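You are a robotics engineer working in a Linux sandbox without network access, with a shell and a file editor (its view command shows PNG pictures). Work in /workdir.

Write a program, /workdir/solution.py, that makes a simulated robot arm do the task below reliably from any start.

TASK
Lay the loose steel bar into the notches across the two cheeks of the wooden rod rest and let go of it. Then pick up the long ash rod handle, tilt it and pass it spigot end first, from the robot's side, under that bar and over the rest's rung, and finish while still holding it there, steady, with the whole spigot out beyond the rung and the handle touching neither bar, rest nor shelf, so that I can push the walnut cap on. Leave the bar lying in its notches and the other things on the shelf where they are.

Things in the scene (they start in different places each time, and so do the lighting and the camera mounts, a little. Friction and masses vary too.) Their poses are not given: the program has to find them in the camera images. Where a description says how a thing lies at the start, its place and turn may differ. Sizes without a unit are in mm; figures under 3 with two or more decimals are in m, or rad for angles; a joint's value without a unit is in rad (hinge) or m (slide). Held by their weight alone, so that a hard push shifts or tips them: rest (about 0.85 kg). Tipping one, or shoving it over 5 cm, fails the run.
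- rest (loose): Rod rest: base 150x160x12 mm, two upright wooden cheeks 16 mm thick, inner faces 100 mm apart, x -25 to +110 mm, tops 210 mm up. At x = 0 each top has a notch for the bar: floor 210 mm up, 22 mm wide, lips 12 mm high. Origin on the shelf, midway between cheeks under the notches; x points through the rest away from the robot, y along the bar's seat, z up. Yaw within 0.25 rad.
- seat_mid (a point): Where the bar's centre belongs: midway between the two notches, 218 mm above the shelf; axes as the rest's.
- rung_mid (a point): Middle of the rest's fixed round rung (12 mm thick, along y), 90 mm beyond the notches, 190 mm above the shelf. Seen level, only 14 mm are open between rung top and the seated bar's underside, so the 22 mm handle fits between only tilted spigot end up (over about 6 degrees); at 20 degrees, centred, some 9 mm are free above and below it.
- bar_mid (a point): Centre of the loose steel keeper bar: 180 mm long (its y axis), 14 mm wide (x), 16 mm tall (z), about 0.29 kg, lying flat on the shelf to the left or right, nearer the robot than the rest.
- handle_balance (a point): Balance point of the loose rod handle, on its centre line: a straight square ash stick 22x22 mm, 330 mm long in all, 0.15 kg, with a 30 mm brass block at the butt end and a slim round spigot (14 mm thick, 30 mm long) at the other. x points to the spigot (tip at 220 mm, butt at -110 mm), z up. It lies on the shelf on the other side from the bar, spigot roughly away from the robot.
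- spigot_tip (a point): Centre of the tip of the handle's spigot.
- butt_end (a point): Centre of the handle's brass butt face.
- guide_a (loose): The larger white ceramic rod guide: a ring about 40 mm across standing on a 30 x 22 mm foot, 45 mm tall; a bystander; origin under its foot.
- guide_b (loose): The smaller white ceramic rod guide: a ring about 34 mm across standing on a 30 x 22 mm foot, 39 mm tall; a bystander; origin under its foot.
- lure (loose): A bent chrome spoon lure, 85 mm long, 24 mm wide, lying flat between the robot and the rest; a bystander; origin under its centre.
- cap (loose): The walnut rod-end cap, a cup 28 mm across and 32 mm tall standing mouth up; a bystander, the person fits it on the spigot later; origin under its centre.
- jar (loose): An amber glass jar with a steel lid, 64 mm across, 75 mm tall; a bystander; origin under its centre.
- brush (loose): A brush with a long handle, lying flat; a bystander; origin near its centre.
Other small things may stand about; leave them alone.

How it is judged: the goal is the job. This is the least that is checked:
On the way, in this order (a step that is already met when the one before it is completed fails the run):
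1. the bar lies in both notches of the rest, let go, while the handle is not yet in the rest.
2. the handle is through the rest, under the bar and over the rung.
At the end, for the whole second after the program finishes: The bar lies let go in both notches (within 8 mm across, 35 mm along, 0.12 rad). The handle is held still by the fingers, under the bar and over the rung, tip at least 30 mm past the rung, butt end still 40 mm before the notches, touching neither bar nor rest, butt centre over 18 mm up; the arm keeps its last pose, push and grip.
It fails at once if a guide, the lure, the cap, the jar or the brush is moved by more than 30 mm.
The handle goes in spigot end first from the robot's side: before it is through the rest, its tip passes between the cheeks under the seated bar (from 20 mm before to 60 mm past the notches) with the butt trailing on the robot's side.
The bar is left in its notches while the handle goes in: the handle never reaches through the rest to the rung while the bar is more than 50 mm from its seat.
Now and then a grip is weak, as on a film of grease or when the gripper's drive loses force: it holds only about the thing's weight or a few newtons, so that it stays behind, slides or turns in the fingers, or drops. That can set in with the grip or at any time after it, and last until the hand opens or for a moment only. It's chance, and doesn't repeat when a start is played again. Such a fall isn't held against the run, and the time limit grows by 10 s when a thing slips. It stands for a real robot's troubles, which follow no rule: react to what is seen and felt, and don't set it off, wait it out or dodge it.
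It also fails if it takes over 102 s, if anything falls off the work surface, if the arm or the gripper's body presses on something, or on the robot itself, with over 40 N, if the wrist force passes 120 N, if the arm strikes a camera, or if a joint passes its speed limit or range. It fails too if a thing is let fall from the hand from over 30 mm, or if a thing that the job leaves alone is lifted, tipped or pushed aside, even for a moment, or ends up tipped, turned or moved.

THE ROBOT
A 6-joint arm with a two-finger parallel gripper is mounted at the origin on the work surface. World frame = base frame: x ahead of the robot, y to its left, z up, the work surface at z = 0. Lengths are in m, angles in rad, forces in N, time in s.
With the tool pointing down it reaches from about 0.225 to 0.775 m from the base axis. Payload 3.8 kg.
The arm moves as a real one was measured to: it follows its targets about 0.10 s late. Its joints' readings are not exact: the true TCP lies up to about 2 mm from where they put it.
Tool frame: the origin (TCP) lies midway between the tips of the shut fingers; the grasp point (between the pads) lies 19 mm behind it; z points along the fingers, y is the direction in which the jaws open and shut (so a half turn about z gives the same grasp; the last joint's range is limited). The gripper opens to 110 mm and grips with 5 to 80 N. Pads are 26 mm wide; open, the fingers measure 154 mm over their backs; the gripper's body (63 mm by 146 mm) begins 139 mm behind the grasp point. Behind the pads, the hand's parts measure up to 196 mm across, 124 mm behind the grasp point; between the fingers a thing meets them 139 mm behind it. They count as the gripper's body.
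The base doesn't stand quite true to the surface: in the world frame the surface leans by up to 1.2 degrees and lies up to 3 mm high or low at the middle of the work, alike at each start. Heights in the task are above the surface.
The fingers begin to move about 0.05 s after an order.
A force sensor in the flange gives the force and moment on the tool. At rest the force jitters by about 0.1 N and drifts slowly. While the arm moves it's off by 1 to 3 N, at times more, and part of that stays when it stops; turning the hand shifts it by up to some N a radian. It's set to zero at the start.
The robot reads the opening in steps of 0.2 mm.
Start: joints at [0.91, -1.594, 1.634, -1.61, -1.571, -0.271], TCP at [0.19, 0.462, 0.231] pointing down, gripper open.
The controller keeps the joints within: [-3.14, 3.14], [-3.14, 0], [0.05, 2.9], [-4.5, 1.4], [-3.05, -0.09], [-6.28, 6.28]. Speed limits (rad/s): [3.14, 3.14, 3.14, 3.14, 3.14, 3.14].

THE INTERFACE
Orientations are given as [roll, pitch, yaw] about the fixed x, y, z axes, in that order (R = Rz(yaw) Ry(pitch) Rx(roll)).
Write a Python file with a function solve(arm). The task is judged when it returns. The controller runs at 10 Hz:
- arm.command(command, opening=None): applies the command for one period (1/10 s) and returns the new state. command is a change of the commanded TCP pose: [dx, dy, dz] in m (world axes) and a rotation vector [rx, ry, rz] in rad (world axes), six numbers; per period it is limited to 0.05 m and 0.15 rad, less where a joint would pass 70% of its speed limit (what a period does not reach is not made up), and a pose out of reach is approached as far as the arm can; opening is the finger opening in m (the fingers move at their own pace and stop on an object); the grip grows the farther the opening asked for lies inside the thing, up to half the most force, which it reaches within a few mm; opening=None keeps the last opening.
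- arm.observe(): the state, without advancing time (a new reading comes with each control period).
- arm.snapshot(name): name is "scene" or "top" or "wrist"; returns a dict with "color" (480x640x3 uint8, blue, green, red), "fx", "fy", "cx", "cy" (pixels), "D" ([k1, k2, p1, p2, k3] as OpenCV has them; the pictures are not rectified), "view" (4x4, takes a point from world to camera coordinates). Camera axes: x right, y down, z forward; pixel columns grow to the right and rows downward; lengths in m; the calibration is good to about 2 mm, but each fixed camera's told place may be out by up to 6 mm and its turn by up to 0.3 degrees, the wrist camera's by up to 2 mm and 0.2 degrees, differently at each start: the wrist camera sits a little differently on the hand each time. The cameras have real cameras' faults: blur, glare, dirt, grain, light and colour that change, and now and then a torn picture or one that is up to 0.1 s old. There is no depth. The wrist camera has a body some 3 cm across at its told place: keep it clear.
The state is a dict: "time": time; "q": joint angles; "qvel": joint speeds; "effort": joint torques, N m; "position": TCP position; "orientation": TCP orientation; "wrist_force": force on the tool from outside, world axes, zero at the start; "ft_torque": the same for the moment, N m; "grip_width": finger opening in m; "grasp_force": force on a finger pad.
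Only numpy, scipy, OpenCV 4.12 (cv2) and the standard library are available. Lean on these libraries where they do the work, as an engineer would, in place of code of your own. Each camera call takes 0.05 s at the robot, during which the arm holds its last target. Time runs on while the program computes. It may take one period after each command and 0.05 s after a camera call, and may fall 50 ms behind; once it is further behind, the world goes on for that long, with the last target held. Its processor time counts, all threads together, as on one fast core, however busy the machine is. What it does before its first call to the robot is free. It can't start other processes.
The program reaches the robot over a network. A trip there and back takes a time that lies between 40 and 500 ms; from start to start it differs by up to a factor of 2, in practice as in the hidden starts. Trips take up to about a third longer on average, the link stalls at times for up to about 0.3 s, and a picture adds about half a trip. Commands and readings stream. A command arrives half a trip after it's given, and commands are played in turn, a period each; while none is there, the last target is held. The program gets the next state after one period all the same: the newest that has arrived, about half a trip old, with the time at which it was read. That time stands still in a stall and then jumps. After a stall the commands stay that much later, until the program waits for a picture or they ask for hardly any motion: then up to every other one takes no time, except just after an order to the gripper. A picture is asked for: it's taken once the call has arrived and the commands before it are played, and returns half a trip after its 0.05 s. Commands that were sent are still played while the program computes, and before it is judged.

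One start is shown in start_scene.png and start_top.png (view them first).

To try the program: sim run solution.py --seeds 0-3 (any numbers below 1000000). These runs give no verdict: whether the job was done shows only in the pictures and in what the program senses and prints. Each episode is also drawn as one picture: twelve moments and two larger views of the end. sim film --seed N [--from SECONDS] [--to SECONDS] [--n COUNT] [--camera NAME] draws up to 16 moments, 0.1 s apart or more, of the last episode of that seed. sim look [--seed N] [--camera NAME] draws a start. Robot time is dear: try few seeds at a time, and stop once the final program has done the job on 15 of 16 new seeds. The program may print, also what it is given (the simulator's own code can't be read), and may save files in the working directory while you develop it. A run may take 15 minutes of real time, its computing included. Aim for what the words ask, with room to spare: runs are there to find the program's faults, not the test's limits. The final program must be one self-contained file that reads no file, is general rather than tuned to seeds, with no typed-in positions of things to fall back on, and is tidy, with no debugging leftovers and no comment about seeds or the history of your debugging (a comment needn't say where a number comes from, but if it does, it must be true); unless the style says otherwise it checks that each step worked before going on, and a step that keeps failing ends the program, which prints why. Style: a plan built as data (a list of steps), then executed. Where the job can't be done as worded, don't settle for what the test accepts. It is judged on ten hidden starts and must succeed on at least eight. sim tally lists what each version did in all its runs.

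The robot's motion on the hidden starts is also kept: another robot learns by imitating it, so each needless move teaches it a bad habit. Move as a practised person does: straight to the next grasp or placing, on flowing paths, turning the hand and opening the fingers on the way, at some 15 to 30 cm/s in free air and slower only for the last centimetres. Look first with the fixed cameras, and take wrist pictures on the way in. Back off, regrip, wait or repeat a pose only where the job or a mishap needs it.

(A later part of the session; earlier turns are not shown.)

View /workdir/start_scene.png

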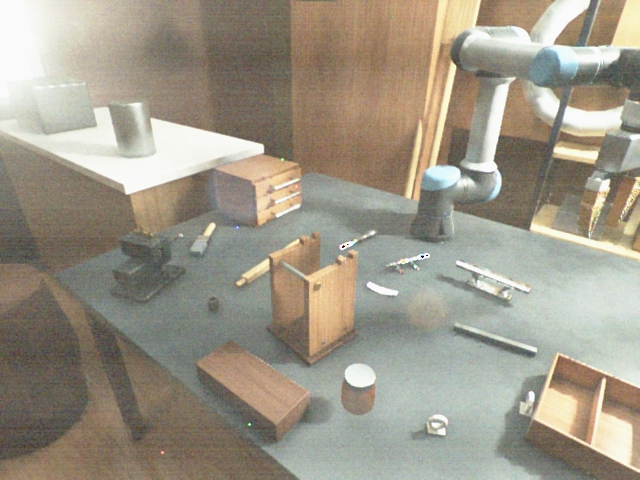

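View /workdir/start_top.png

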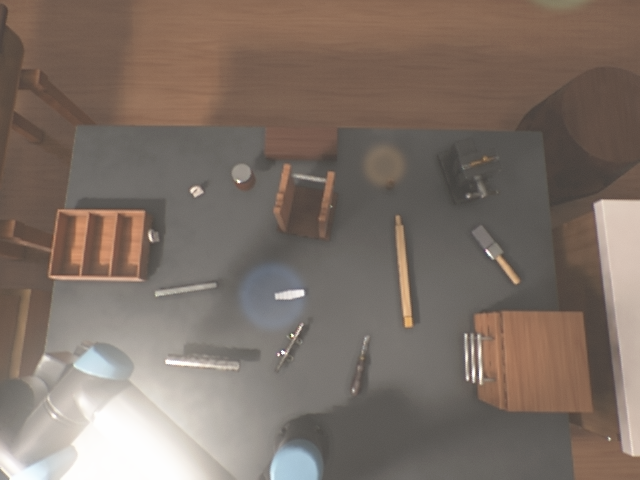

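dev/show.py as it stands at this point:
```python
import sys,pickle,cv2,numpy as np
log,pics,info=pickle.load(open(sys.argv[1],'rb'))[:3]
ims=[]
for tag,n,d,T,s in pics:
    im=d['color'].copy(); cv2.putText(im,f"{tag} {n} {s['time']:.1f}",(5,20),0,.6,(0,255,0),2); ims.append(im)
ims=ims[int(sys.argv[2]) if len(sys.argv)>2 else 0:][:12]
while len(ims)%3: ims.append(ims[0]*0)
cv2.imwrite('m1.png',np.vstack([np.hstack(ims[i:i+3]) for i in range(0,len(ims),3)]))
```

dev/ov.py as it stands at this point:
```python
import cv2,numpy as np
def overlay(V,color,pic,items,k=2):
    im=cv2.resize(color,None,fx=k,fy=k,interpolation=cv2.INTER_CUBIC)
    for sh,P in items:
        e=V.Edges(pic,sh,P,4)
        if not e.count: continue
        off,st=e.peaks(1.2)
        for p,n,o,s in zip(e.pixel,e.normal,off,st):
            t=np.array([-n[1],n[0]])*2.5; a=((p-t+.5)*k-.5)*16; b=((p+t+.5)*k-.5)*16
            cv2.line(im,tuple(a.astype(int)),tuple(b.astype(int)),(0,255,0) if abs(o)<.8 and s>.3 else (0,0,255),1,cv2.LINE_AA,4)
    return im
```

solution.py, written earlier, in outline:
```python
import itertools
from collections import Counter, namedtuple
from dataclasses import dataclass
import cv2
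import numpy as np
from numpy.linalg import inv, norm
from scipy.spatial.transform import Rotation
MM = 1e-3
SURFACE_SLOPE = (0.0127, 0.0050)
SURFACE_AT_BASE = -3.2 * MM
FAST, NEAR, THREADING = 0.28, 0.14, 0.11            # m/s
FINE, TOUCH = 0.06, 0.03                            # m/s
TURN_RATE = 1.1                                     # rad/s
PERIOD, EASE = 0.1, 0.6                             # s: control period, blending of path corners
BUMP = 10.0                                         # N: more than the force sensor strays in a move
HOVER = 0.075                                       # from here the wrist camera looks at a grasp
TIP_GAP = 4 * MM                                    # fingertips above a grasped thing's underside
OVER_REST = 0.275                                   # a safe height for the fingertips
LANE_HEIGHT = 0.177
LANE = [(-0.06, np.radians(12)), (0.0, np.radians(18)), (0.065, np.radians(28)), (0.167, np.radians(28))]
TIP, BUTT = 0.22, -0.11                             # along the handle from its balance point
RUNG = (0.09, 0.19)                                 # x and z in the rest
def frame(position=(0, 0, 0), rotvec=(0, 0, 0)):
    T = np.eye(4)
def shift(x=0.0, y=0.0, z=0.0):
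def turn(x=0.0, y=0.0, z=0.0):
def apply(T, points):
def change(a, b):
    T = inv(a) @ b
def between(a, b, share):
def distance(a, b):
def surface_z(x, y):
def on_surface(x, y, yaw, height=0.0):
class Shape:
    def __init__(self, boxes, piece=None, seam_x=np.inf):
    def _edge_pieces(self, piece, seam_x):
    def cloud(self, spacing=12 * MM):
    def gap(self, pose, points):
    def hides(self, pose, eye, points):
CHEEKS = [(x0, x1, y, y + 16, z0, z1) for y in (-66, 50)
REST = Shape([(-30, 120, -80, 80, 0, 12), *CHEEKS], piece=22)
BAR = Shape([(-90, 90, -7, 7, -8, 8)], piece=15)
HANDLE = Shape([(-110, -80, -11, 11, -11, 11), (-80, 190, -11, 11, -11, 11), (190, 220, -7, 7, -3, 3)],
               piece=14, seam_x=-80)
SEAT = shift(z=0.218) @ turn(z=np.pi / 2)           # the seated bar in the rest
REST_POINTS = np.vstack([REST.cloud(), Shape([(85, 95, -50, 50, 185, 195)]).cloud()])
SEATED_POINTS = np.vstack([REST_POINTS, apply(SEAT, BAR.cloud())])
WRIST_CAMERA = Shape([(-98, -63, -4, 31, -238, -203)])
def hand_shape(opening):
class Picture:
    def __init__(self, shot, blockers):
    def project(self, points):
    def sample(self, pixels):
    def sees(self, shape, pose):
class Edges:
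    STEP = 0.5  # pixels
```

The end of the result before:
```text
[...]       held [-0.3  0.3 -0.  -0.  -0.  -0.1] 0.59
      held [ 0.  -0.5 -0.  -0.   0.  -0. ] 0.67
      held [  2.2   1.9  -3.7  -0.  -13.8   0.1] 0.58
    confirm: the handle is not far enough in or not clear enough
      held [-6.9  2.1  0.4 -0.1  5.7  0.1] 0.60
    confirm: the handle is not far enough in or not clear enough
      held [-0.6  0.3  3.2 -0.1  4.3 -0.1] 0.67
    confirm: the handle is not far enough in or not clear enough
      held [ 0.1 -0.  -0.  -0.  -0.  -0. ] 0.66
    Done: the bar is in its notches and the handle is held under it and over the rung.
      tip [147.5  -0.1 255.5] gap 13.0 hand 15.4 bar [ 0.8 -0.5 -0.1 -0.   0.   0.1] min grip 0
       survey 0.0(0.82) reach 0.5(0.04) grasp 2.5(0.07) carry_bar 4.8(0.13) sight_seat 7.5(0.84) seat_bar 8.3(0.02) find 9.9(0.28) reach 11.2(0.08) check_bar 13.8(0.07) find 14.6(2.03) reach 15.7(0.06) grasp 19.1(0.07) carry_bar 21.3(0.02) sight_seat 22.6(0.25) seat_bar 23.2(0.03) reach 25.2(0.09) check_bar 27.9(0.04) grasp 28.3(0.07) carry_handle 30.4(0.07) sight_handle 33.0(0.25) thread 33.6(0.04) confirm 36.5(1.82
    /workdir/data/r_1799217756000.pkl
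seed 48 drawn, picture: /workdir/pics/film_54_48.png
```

```bash
cd /workdir; python3 dev/show.py data/r_1799217756000.pkl 13; cp m1.png m2.png; python3 - <<'E'
import pickle,cv2,numpy as np
np.set_printoptions(precision=3,suppress=True,linewidth=200)
a=pickle.load(open('data/r_1799217539719.pkl','rb'))[1]; L,b,_=pickle.load(open('data/r_1799217673127.pkl','rb')); M,c,_=pickle.load(open('data/r_1799217756000.pkl','rb'))
g=[p for p in b if p[0]=='grasp the handle']
cv2.imwrite('m1.png',np.vstack([np.hstack([a[8][2]['color'],g[1][2]['color'],g[2][2]['color']]),np.hstack([c[i][2]['color'] for i in (7,8,12)])]))
for t,T,s in L:
    if 27.3<s['time']<29.8: print(t,'%.1f'%s['time'],s['position'],s['wrist_force'],'%.4f %.1f'%(s['grip_width'],s['grasp_force']))
for t,T,s in M:
    if np.linalg.norm(s['wrist_force'])>12 or 8.8<s['time']<10.3 or 33.6<s['time']<36.6: print(t,'%.1f'%s['time'],T[:3,3],s['position'],s['wrist_force'],'%.4f %.1f'%(s['grip_width'],s['grasp_force']))
E
```

View /workdir/m1.png

View /workdir/m2.png

```text
grasp the handle 27.3 [ 0.493 -0.02   0.076] [-2.167  3.574  0.512] 0.0479 0.0
grasp the handle 27.4 [ 0.493 -0.02   0.068] [-1.927  3.425  1.099] 0.0479 0.0
grasp the handle 27.5 [ 0.493 -0.019  0.059] [-2.58   3.306 -0.402] 0.0479 0.0
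grasp the handle 27.7 [ 0.492 -0.019  0.045] [-2.314  2.74   0.147] 0.0479 0.0
grasp the handle 27.8 [ 0.492 -0.019  0.034] [-1.674  3.242 -0.215] 0.0479 0.0
grasp the handle 27.9 [ 0.492 -0.018  0.026] [-2.531  3.048 -0.314] 0.0479 0.0
grasp the handle 28.0 [ 0.492 -0.018  0.019] [-2.207  3.013 -0.244] 0.0479 0.0
grasp the handle 28.0 [ 0.492 -0.018  0.016] [-2.582  3.493 -0.821] 0.0479 0.0
grasp the handle 28.1 [ 0.492 -0.018  0.013] [-2.319  2.424 -0.348] 0.0479 0.0
grasp the handle 28.3 [ 0.492 -0.018  0.009] [-2.694  2.835 -0.645] 0.0479 0.0
grasp the handle 28.4 [ 0.492 -0.018  0.008] [-2.738  2.913  0.157] 0.0479 0.0
grasp the handle 28.5 [ 0.492 -0.018  0.007] [-2.639  2.653 -0.398] 0.0464 0.0
grasp the handle 28.6 [ 0.492 -0.018  0.007] [-2.907  4.584 -0.159] 0.0199 40.0
carry the handle 28.7 [ 0.492 -0.018  0.007] [-2.578  2.915  0.05 ] 0.0199 40.0
carry the handle 28.8 [ 0.492 -0.018  0.007] [-2.88   3.32  -0.342] 0.0213 8.9
carry the handle 28.8 [ 0.492 -0.018  0.007] [-2.818  3.169  0.019] 0.0215 6.6
carry the handle 29.0 [ 0.492 -0.018  0.007] [-2.568  2.956 -0.79 ] 0.0215 6.4
carry the handle 29.0 [ 0.492 -0.018  0.007] [-2.522  3.14  -1.291] 0.0215 6.4
carry the handle 29.1 [ 0.492 -0.018  0.008] [-2.445  2.958 -1.144] 0.0215 6.4
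carry the handle 29.1 [ 0.492 -0.018  0.008] [-2.445  2.958 -1.144] 0.0215 6.4
carry the handle 29.3 [ 0.492 -0.018  0.016] [-2.321  2.644 -1.103] 0.0213 6.4
carry the handle 29.5 [ 0.492 -0.018  0.032] [-1.93   3.762  1.341] 0.0093 0.0
carry the handle 29.5 [ 0.492 -0.018  0.036] [-2.408  3.029 -2.125] 0.0033 0.0
find the handle 29.7 [ 0.486 -0.017  0.054] [-0.454  2.43  -0.315] 0.0005 0.0
find the handle 29.8 [ 0.476 -0.015  0.067] [-1.586  2.968 -0.021] 0.0005 0.0
seat the bar 8.9 [0.604 0.028 0.252] [0.591 0.026 0.253] [-0.944  1.242 -3.371] 0.0116 40.0
seat the bar 9.0 [0.614 0.03  0.25 ] [0.593 0.026 0.253] [ 0.043  1.339 -3.517] 0.0116 40.0
seat the bar 9.2 [0.623 0.032 0.247] [0.6   0.027 0.252] [-0.711  0.617 -3.083] 0.0116 40.0
seat the bar 9.2 [0.628 0.033 0.244] [0.608 0.029 0.251] [ 0.281  1.543 -3.348] 0.0116 40.0
seat the bar 9.3 [0.631 0.033 0.239] [0.618 0.031 0.248] [ 0.922  0.72  -3.119] 0.0116 40.0
seat the bar 9.4 [0.632 0.033 0.235] [0.625 0.032 0.245] [ 0.315  0.902 -3.182] 0.0116 40.0
seat the bar 9.6 [0.632 0.033 0.231] [0.63  0.033 0.241] [-0.037  0.593  0.55 ] 0.0187 0.0
seat the bar 9.7 [0.632 0.033 0.228] [0.631 0.033 0.237] [ 0.122  0.912 -0.177] 0.0199 0.0
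seat the bar 9.8 [0.632 0.033 0.225] [0.632 0.033 0.233] [0.158 0.925 0.182] 0.0199 0.0
seat the bar 9.8 [0.632 0.033 0.222] [0.632 0.033 0.23 ] [3.728 1.275 8.825] 0.0066 6.7
seat the bar 9.9 [0.632 0.033 0.221] [0.633 0.033 0.229] [ 5.089  1.666 26.417] 0.0009 16.6
find the bar 10.1 [0.632 0.033 0.22 ] [0.634 0.033 0.228] [ 1.441  2.249 43.1  ] 0.0005 26.7
find the bar 10.2 [0.632 0.033 0.22 ] [0.635 0.033 0.227] [-0.467  2.842 55.191] 0.0005 32.3
reach for the handle 11.4 [0.632 0.033 0.22 ] [0.636 0.033 0.228] [ 5.661  3.736 69.796] 0.0400 34.4
reach for the handle 11.5 [0.632 0.033 0.22 ] [0.636 0.033 0.228] [ 5.829  3.868 69.778] 0.0400 34.4
reach for the handle 11.6 [0.632 0.033 0.222] [0.636 0.033 0.228] [ 4.479  3.337 70.464] 0.0465 34.7
reach for the handle 11.7 [0.632 0.033 0.227] [0.635 0.033 0.228] [ 4.252  2.823 60.06 ] 0.0477 29.6
reach for the handle 11.8 [0.632 0.033 0.236] [0.634 0.033 0.229] [ 3.072  1.692 38.627] 0.0479 19.0
seat the bar 25.0 [0.638 0.034 0.219] [0.639 0.034 0.223] [-5.658  1.19  21.205] 0.0112 40.0
seat the bar 25.1 [0.638 0.034 0.223] [0.639 0.034 0.222] [-7.488  1.237 27.357] 0.0112 40.0
seat the bar 25.2 [0.638 0.034 0.223] [0.639 0.034 0.223] [-3.129  0.713 16.067] 0.0112 40.0
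thread the handle 33.8 [0.367 0.029 0.114] [0.367 0.029 0.114] [-2.719 -1.478 -1.684] 0.0197 40.0
thread the handle 33.9 [0.367 0.029 0.114] [0.367 0.029 0.114] [-2.713 -1.66  -1.595] 0.0197 40.0
thread the handle 34.0 [0.369 0.029 0.114] [0.367 0.029 0.114] [-2.463 -1.409 -1.672] 0.0197 40.0
thread the handle 34.2 [0.373 0.029 0.113] [0.368 0.029 0.114] [-3.105 -0.735 -1.891] 0.0197 40.0
thread the handle 34.3 [0.38  0.029 0.112] [0.37  0.029 0.113] [-3.256 -1.461 -1.121] 0.0197 40.0
thread the handle 34.4 [0.389 0.029 0.111] [0.374 0.029 0.113] [-2.708 -1.746 -1.423] 0.0197 40.0
thread the handle 34.4 [0.4  0.03 0.11] [0.379 0.029 0.112] [-2.215 -1.128 -1.251] 0.0197 40.0
thread the handle 34.6 [0.41  0.03  0.108] [0.391 0.029 0.111] [-2.794 -1.246 -1.374] 0.0197 40.0
thread the handle 34.6 [0.421 0.03  0.107] [0.399 0.03  0.11 ] [-3.135 -1.295 -1.434] 0.0197 40.0
thread the handle 34.8 [0.432 0.031 0.106] [0.412 0.03  0.108] [-2.774 -1.463 -1.975] 0.0197 40.0
thread the handle 34.9 [0.443 0.031 0.105] [0.422 0.03  0.107] [-2.56  -0.544 -1.334] 0.0197 40.0
thread the handle 34.9 [0.454 0.031 0.104] [0.432 0.03  0.106] [-2.73  -1.534 -1.732] 0.0197 40.0
thread the handle 35.0 [0.465 0.031 0.104] [0.444 0.031 0.105] [-1.871 -1.153 -2.133] 0.0197 40.0
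thread the handle 35.2 [0.476 0.031 0.103] [0.456 0.031 0.104] [-2.338 -1.131 -1.535] 0.0197 40.0
thread the handle 35.2 [0.487 0.032 0.103] [0.465 0.031 0.103] [-3.365 -0.754 -2.132] 0.0197 40.0
thread the handle 35.4 [0.498 0.032 0.104] [0.477 0.031 0.103] [-2.293 -1.099 -2.15 ] 0.0197 40.0
thread the handle 35.4 [0.508 0.032 0.106] [0.486 0.032 0.103] [-2.541 -0.928 -1.752] 0.0197 40.0
thread the handle 35.6 [0.518 0.032 0.109] [0.499 0.032 0.104] [-3.173 -0.936 -1.102] 0.0197 40.0
thread the handle 35.6 [0.528 0.032 0.114] [0.507 0.032 0.105] [-2.596 -0.856 -2.256] 0.0197 40.0
thread the handle 35.8 [0.538 0.033 0.119] [0.519 0.032 0.109] [-3.328 -1.666 -1.958] 0.0197 40.0
thread the handle 35.9 [0.547 0.033 0.124] [0.528 0.032 0.114] [-2.423 -0.673 -2.474] 0.0197 40.0
thread the handle 36.0 [0.557 0.033 0.13 ] [0.539 0.033 0.12 ] [-1.332 -1.986 -1.679] 0.0197 40.0
thread the handle 36.1 [0.566 0.033 0.135] [0.549 0.033 0.125] [-2.455 -1.698 -0.985] 0.0197 40.0
thread the handle 36.1 [0.576 0.033 0.14 ] [0.556 0.033 0.129] [-2.884 -0.803 -1.463] 0.0197 40.0
thread the handle 36.2 [0.584 0.033 0.145] [0.565 0.033 0.134] [-3.287 -1.024 -2.485] 0.0197 40.0
thread the handle 36.3 [0.59  0.034 0.148] [0.571 0.033 0.137] [-3.314 -1.546 -1.219] 0.0197 40.0
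thread the handle 36.5 [0.594 0.034 0.15 ] [0.583 0.033 0.144] [-1.937 -1.299 -1.426] 0.0197 40.0
thread the handle 36.5 [0.595 0.034 0.151] [0.589 0.034 0.147] [-2.05  -1.352 -2.016] 0.0197 40.0
```

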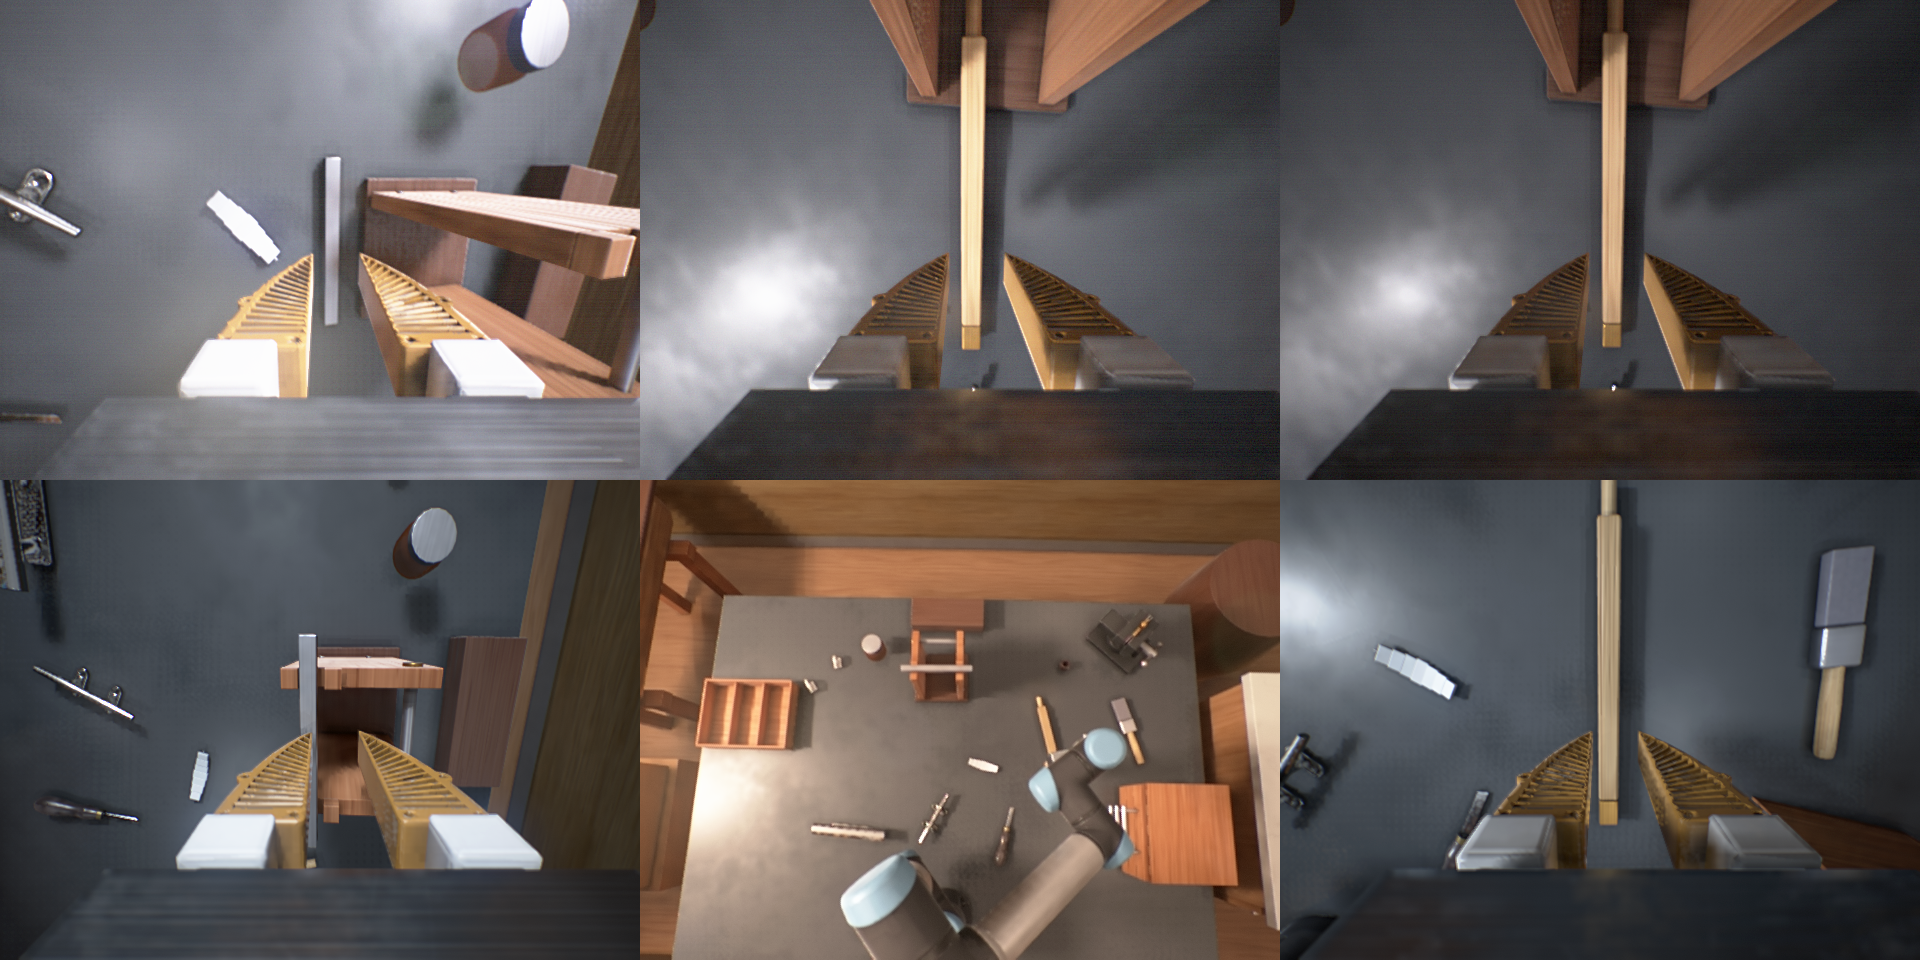

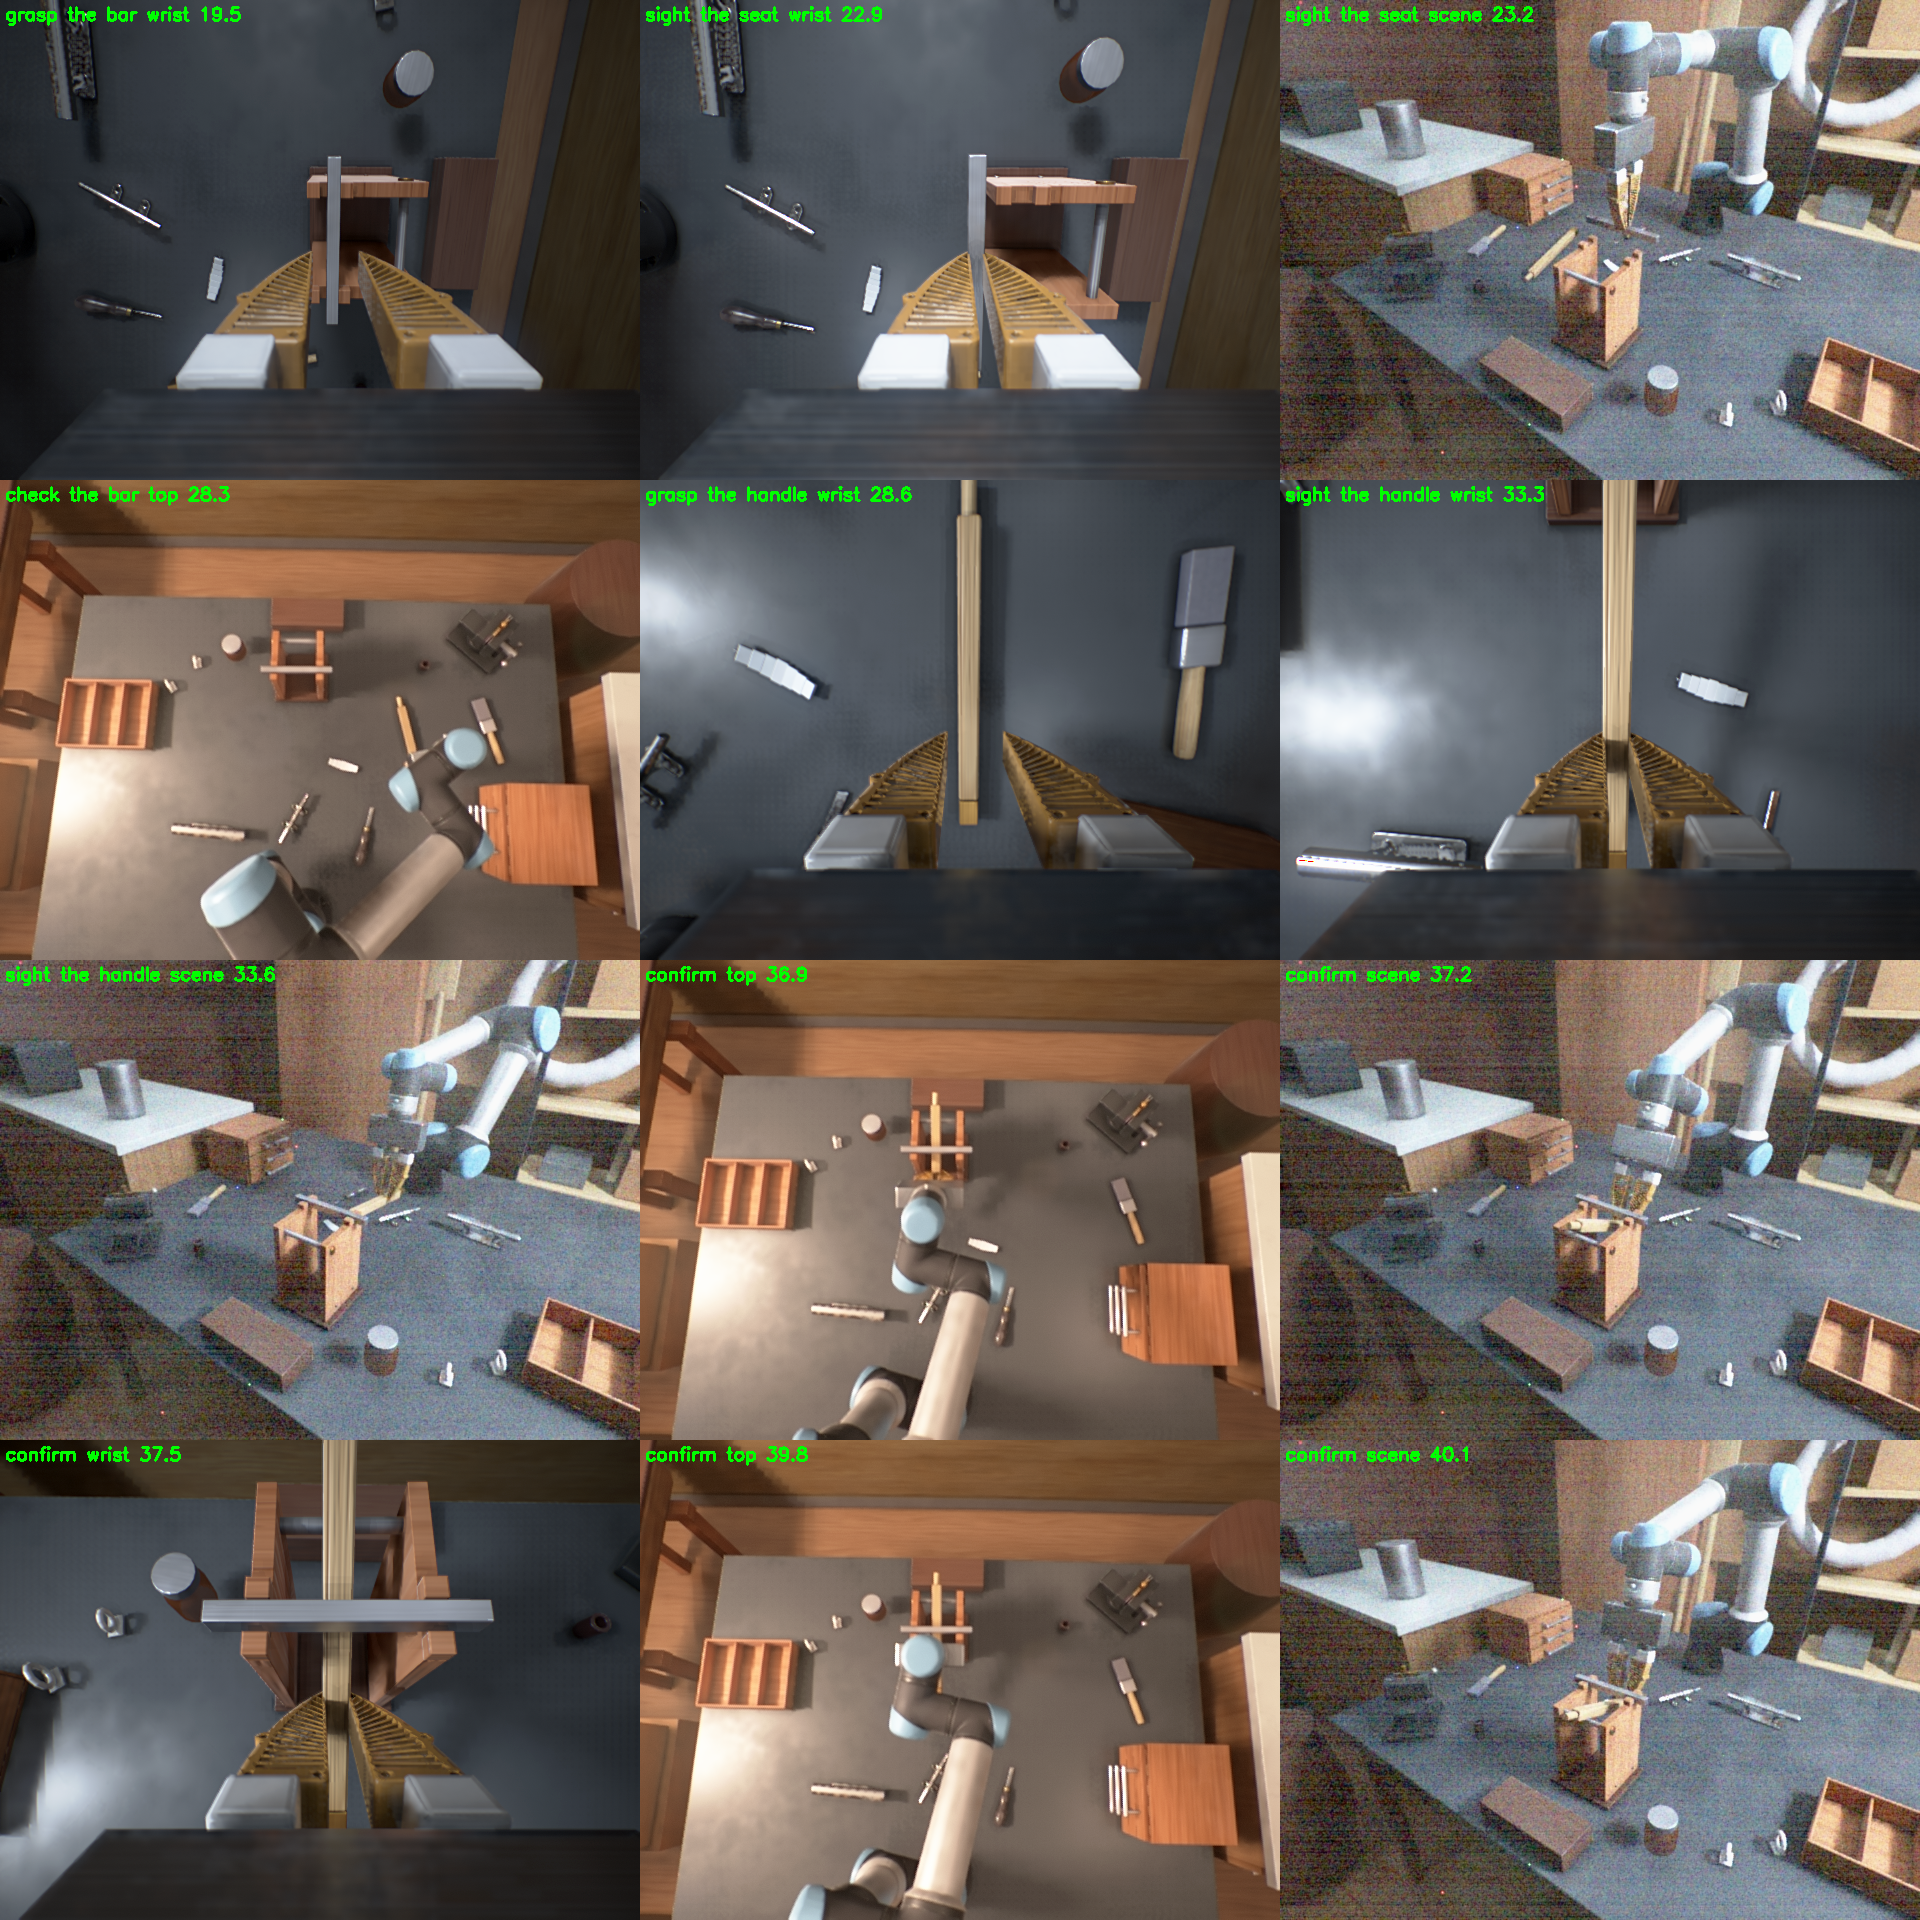

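```bash
cd /workdir; cat > dev/t10.py <<'E'
import sys,pickle,glob,time; sys.path[:0]=['.','dev']
import solution as V; from solution import *; from ov import overlay
np.set_printoptions(precision=1,suppress=True,linewidth=200); U=np.array([1e3]*3+[57.3]*3)
log,p,i=pickle.load(open('data/r_1799217539719.pkl','rb')); t,n,d,T,s=p[8]
pic=Picture(d,[(hand_shape(.04),T),(REST,i['rest'])]); P0=on_surface(.5632,.006,np.arctan2(-9.9,1.5),.008); P=fit_resting(pic,BAR,P0,.024); print(change(P0,P)*U,support([pic],BAR,P))
row=[overlay(V,d['color'],pic,[(BAR,P)],4)[560:1380,1180:1480]]
log,p,i=pickle.load(open('data/r_1799217756000.pkl','rb')); rest=i['rest']; c=[q for q in p if q[0]=='confirm'][:3]; ps=[]
for t,n,d,T,s in c:
    q=Picture(d,[(hand_shape(s['grip_width']),T),(REST,rest),(BAR,rest@SEAT)]); q.view=q.view@i['amend'].get(n,np.eye(4)); ps.append(q)
    seen=refine([q],REST,fit_resting(q,REST,rest,.012,.02),(0.01, 0.01, 0.004, 0.003, 0.003, 0.01)); print(n,change(rest,seen)*U,support([q],REST,seen))
q.view=q.view@seen@inv(rest)
E=T@inv(shift(z=-.007)@turn(y=np.pi))
for (t,n,d,T,s),q in zip(c,ps):
    k=2 if n=='wrist' else 5; u,v=(q.project(apply(E,(0.05,0,0)))*k).astype(int); v=max(v,410); row.append(overlay(V,d['color'],q,[(HANDLE,E)],k)[v-410:v+410,u-250:u+250])
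cv2.imwrite('m1.png',np.hstack(row))
E
python3 dev/t10.py
```

View /workdir/m1.png

```text
[-1.  -0.7 -0.   0.   0.  -0.1] 0.4794802912694508
top [ 0.3 -0.7  0.2 -0.  -0.   0.4] 0.7086940270189122
scene [-0.5 -0.6 -0.5 -0.   0.   0.2] 0.5293682343258879
wrist [ 3.3 -4.   0.4 -0.1 -0.1  0. ] 0.6586177374056996
```

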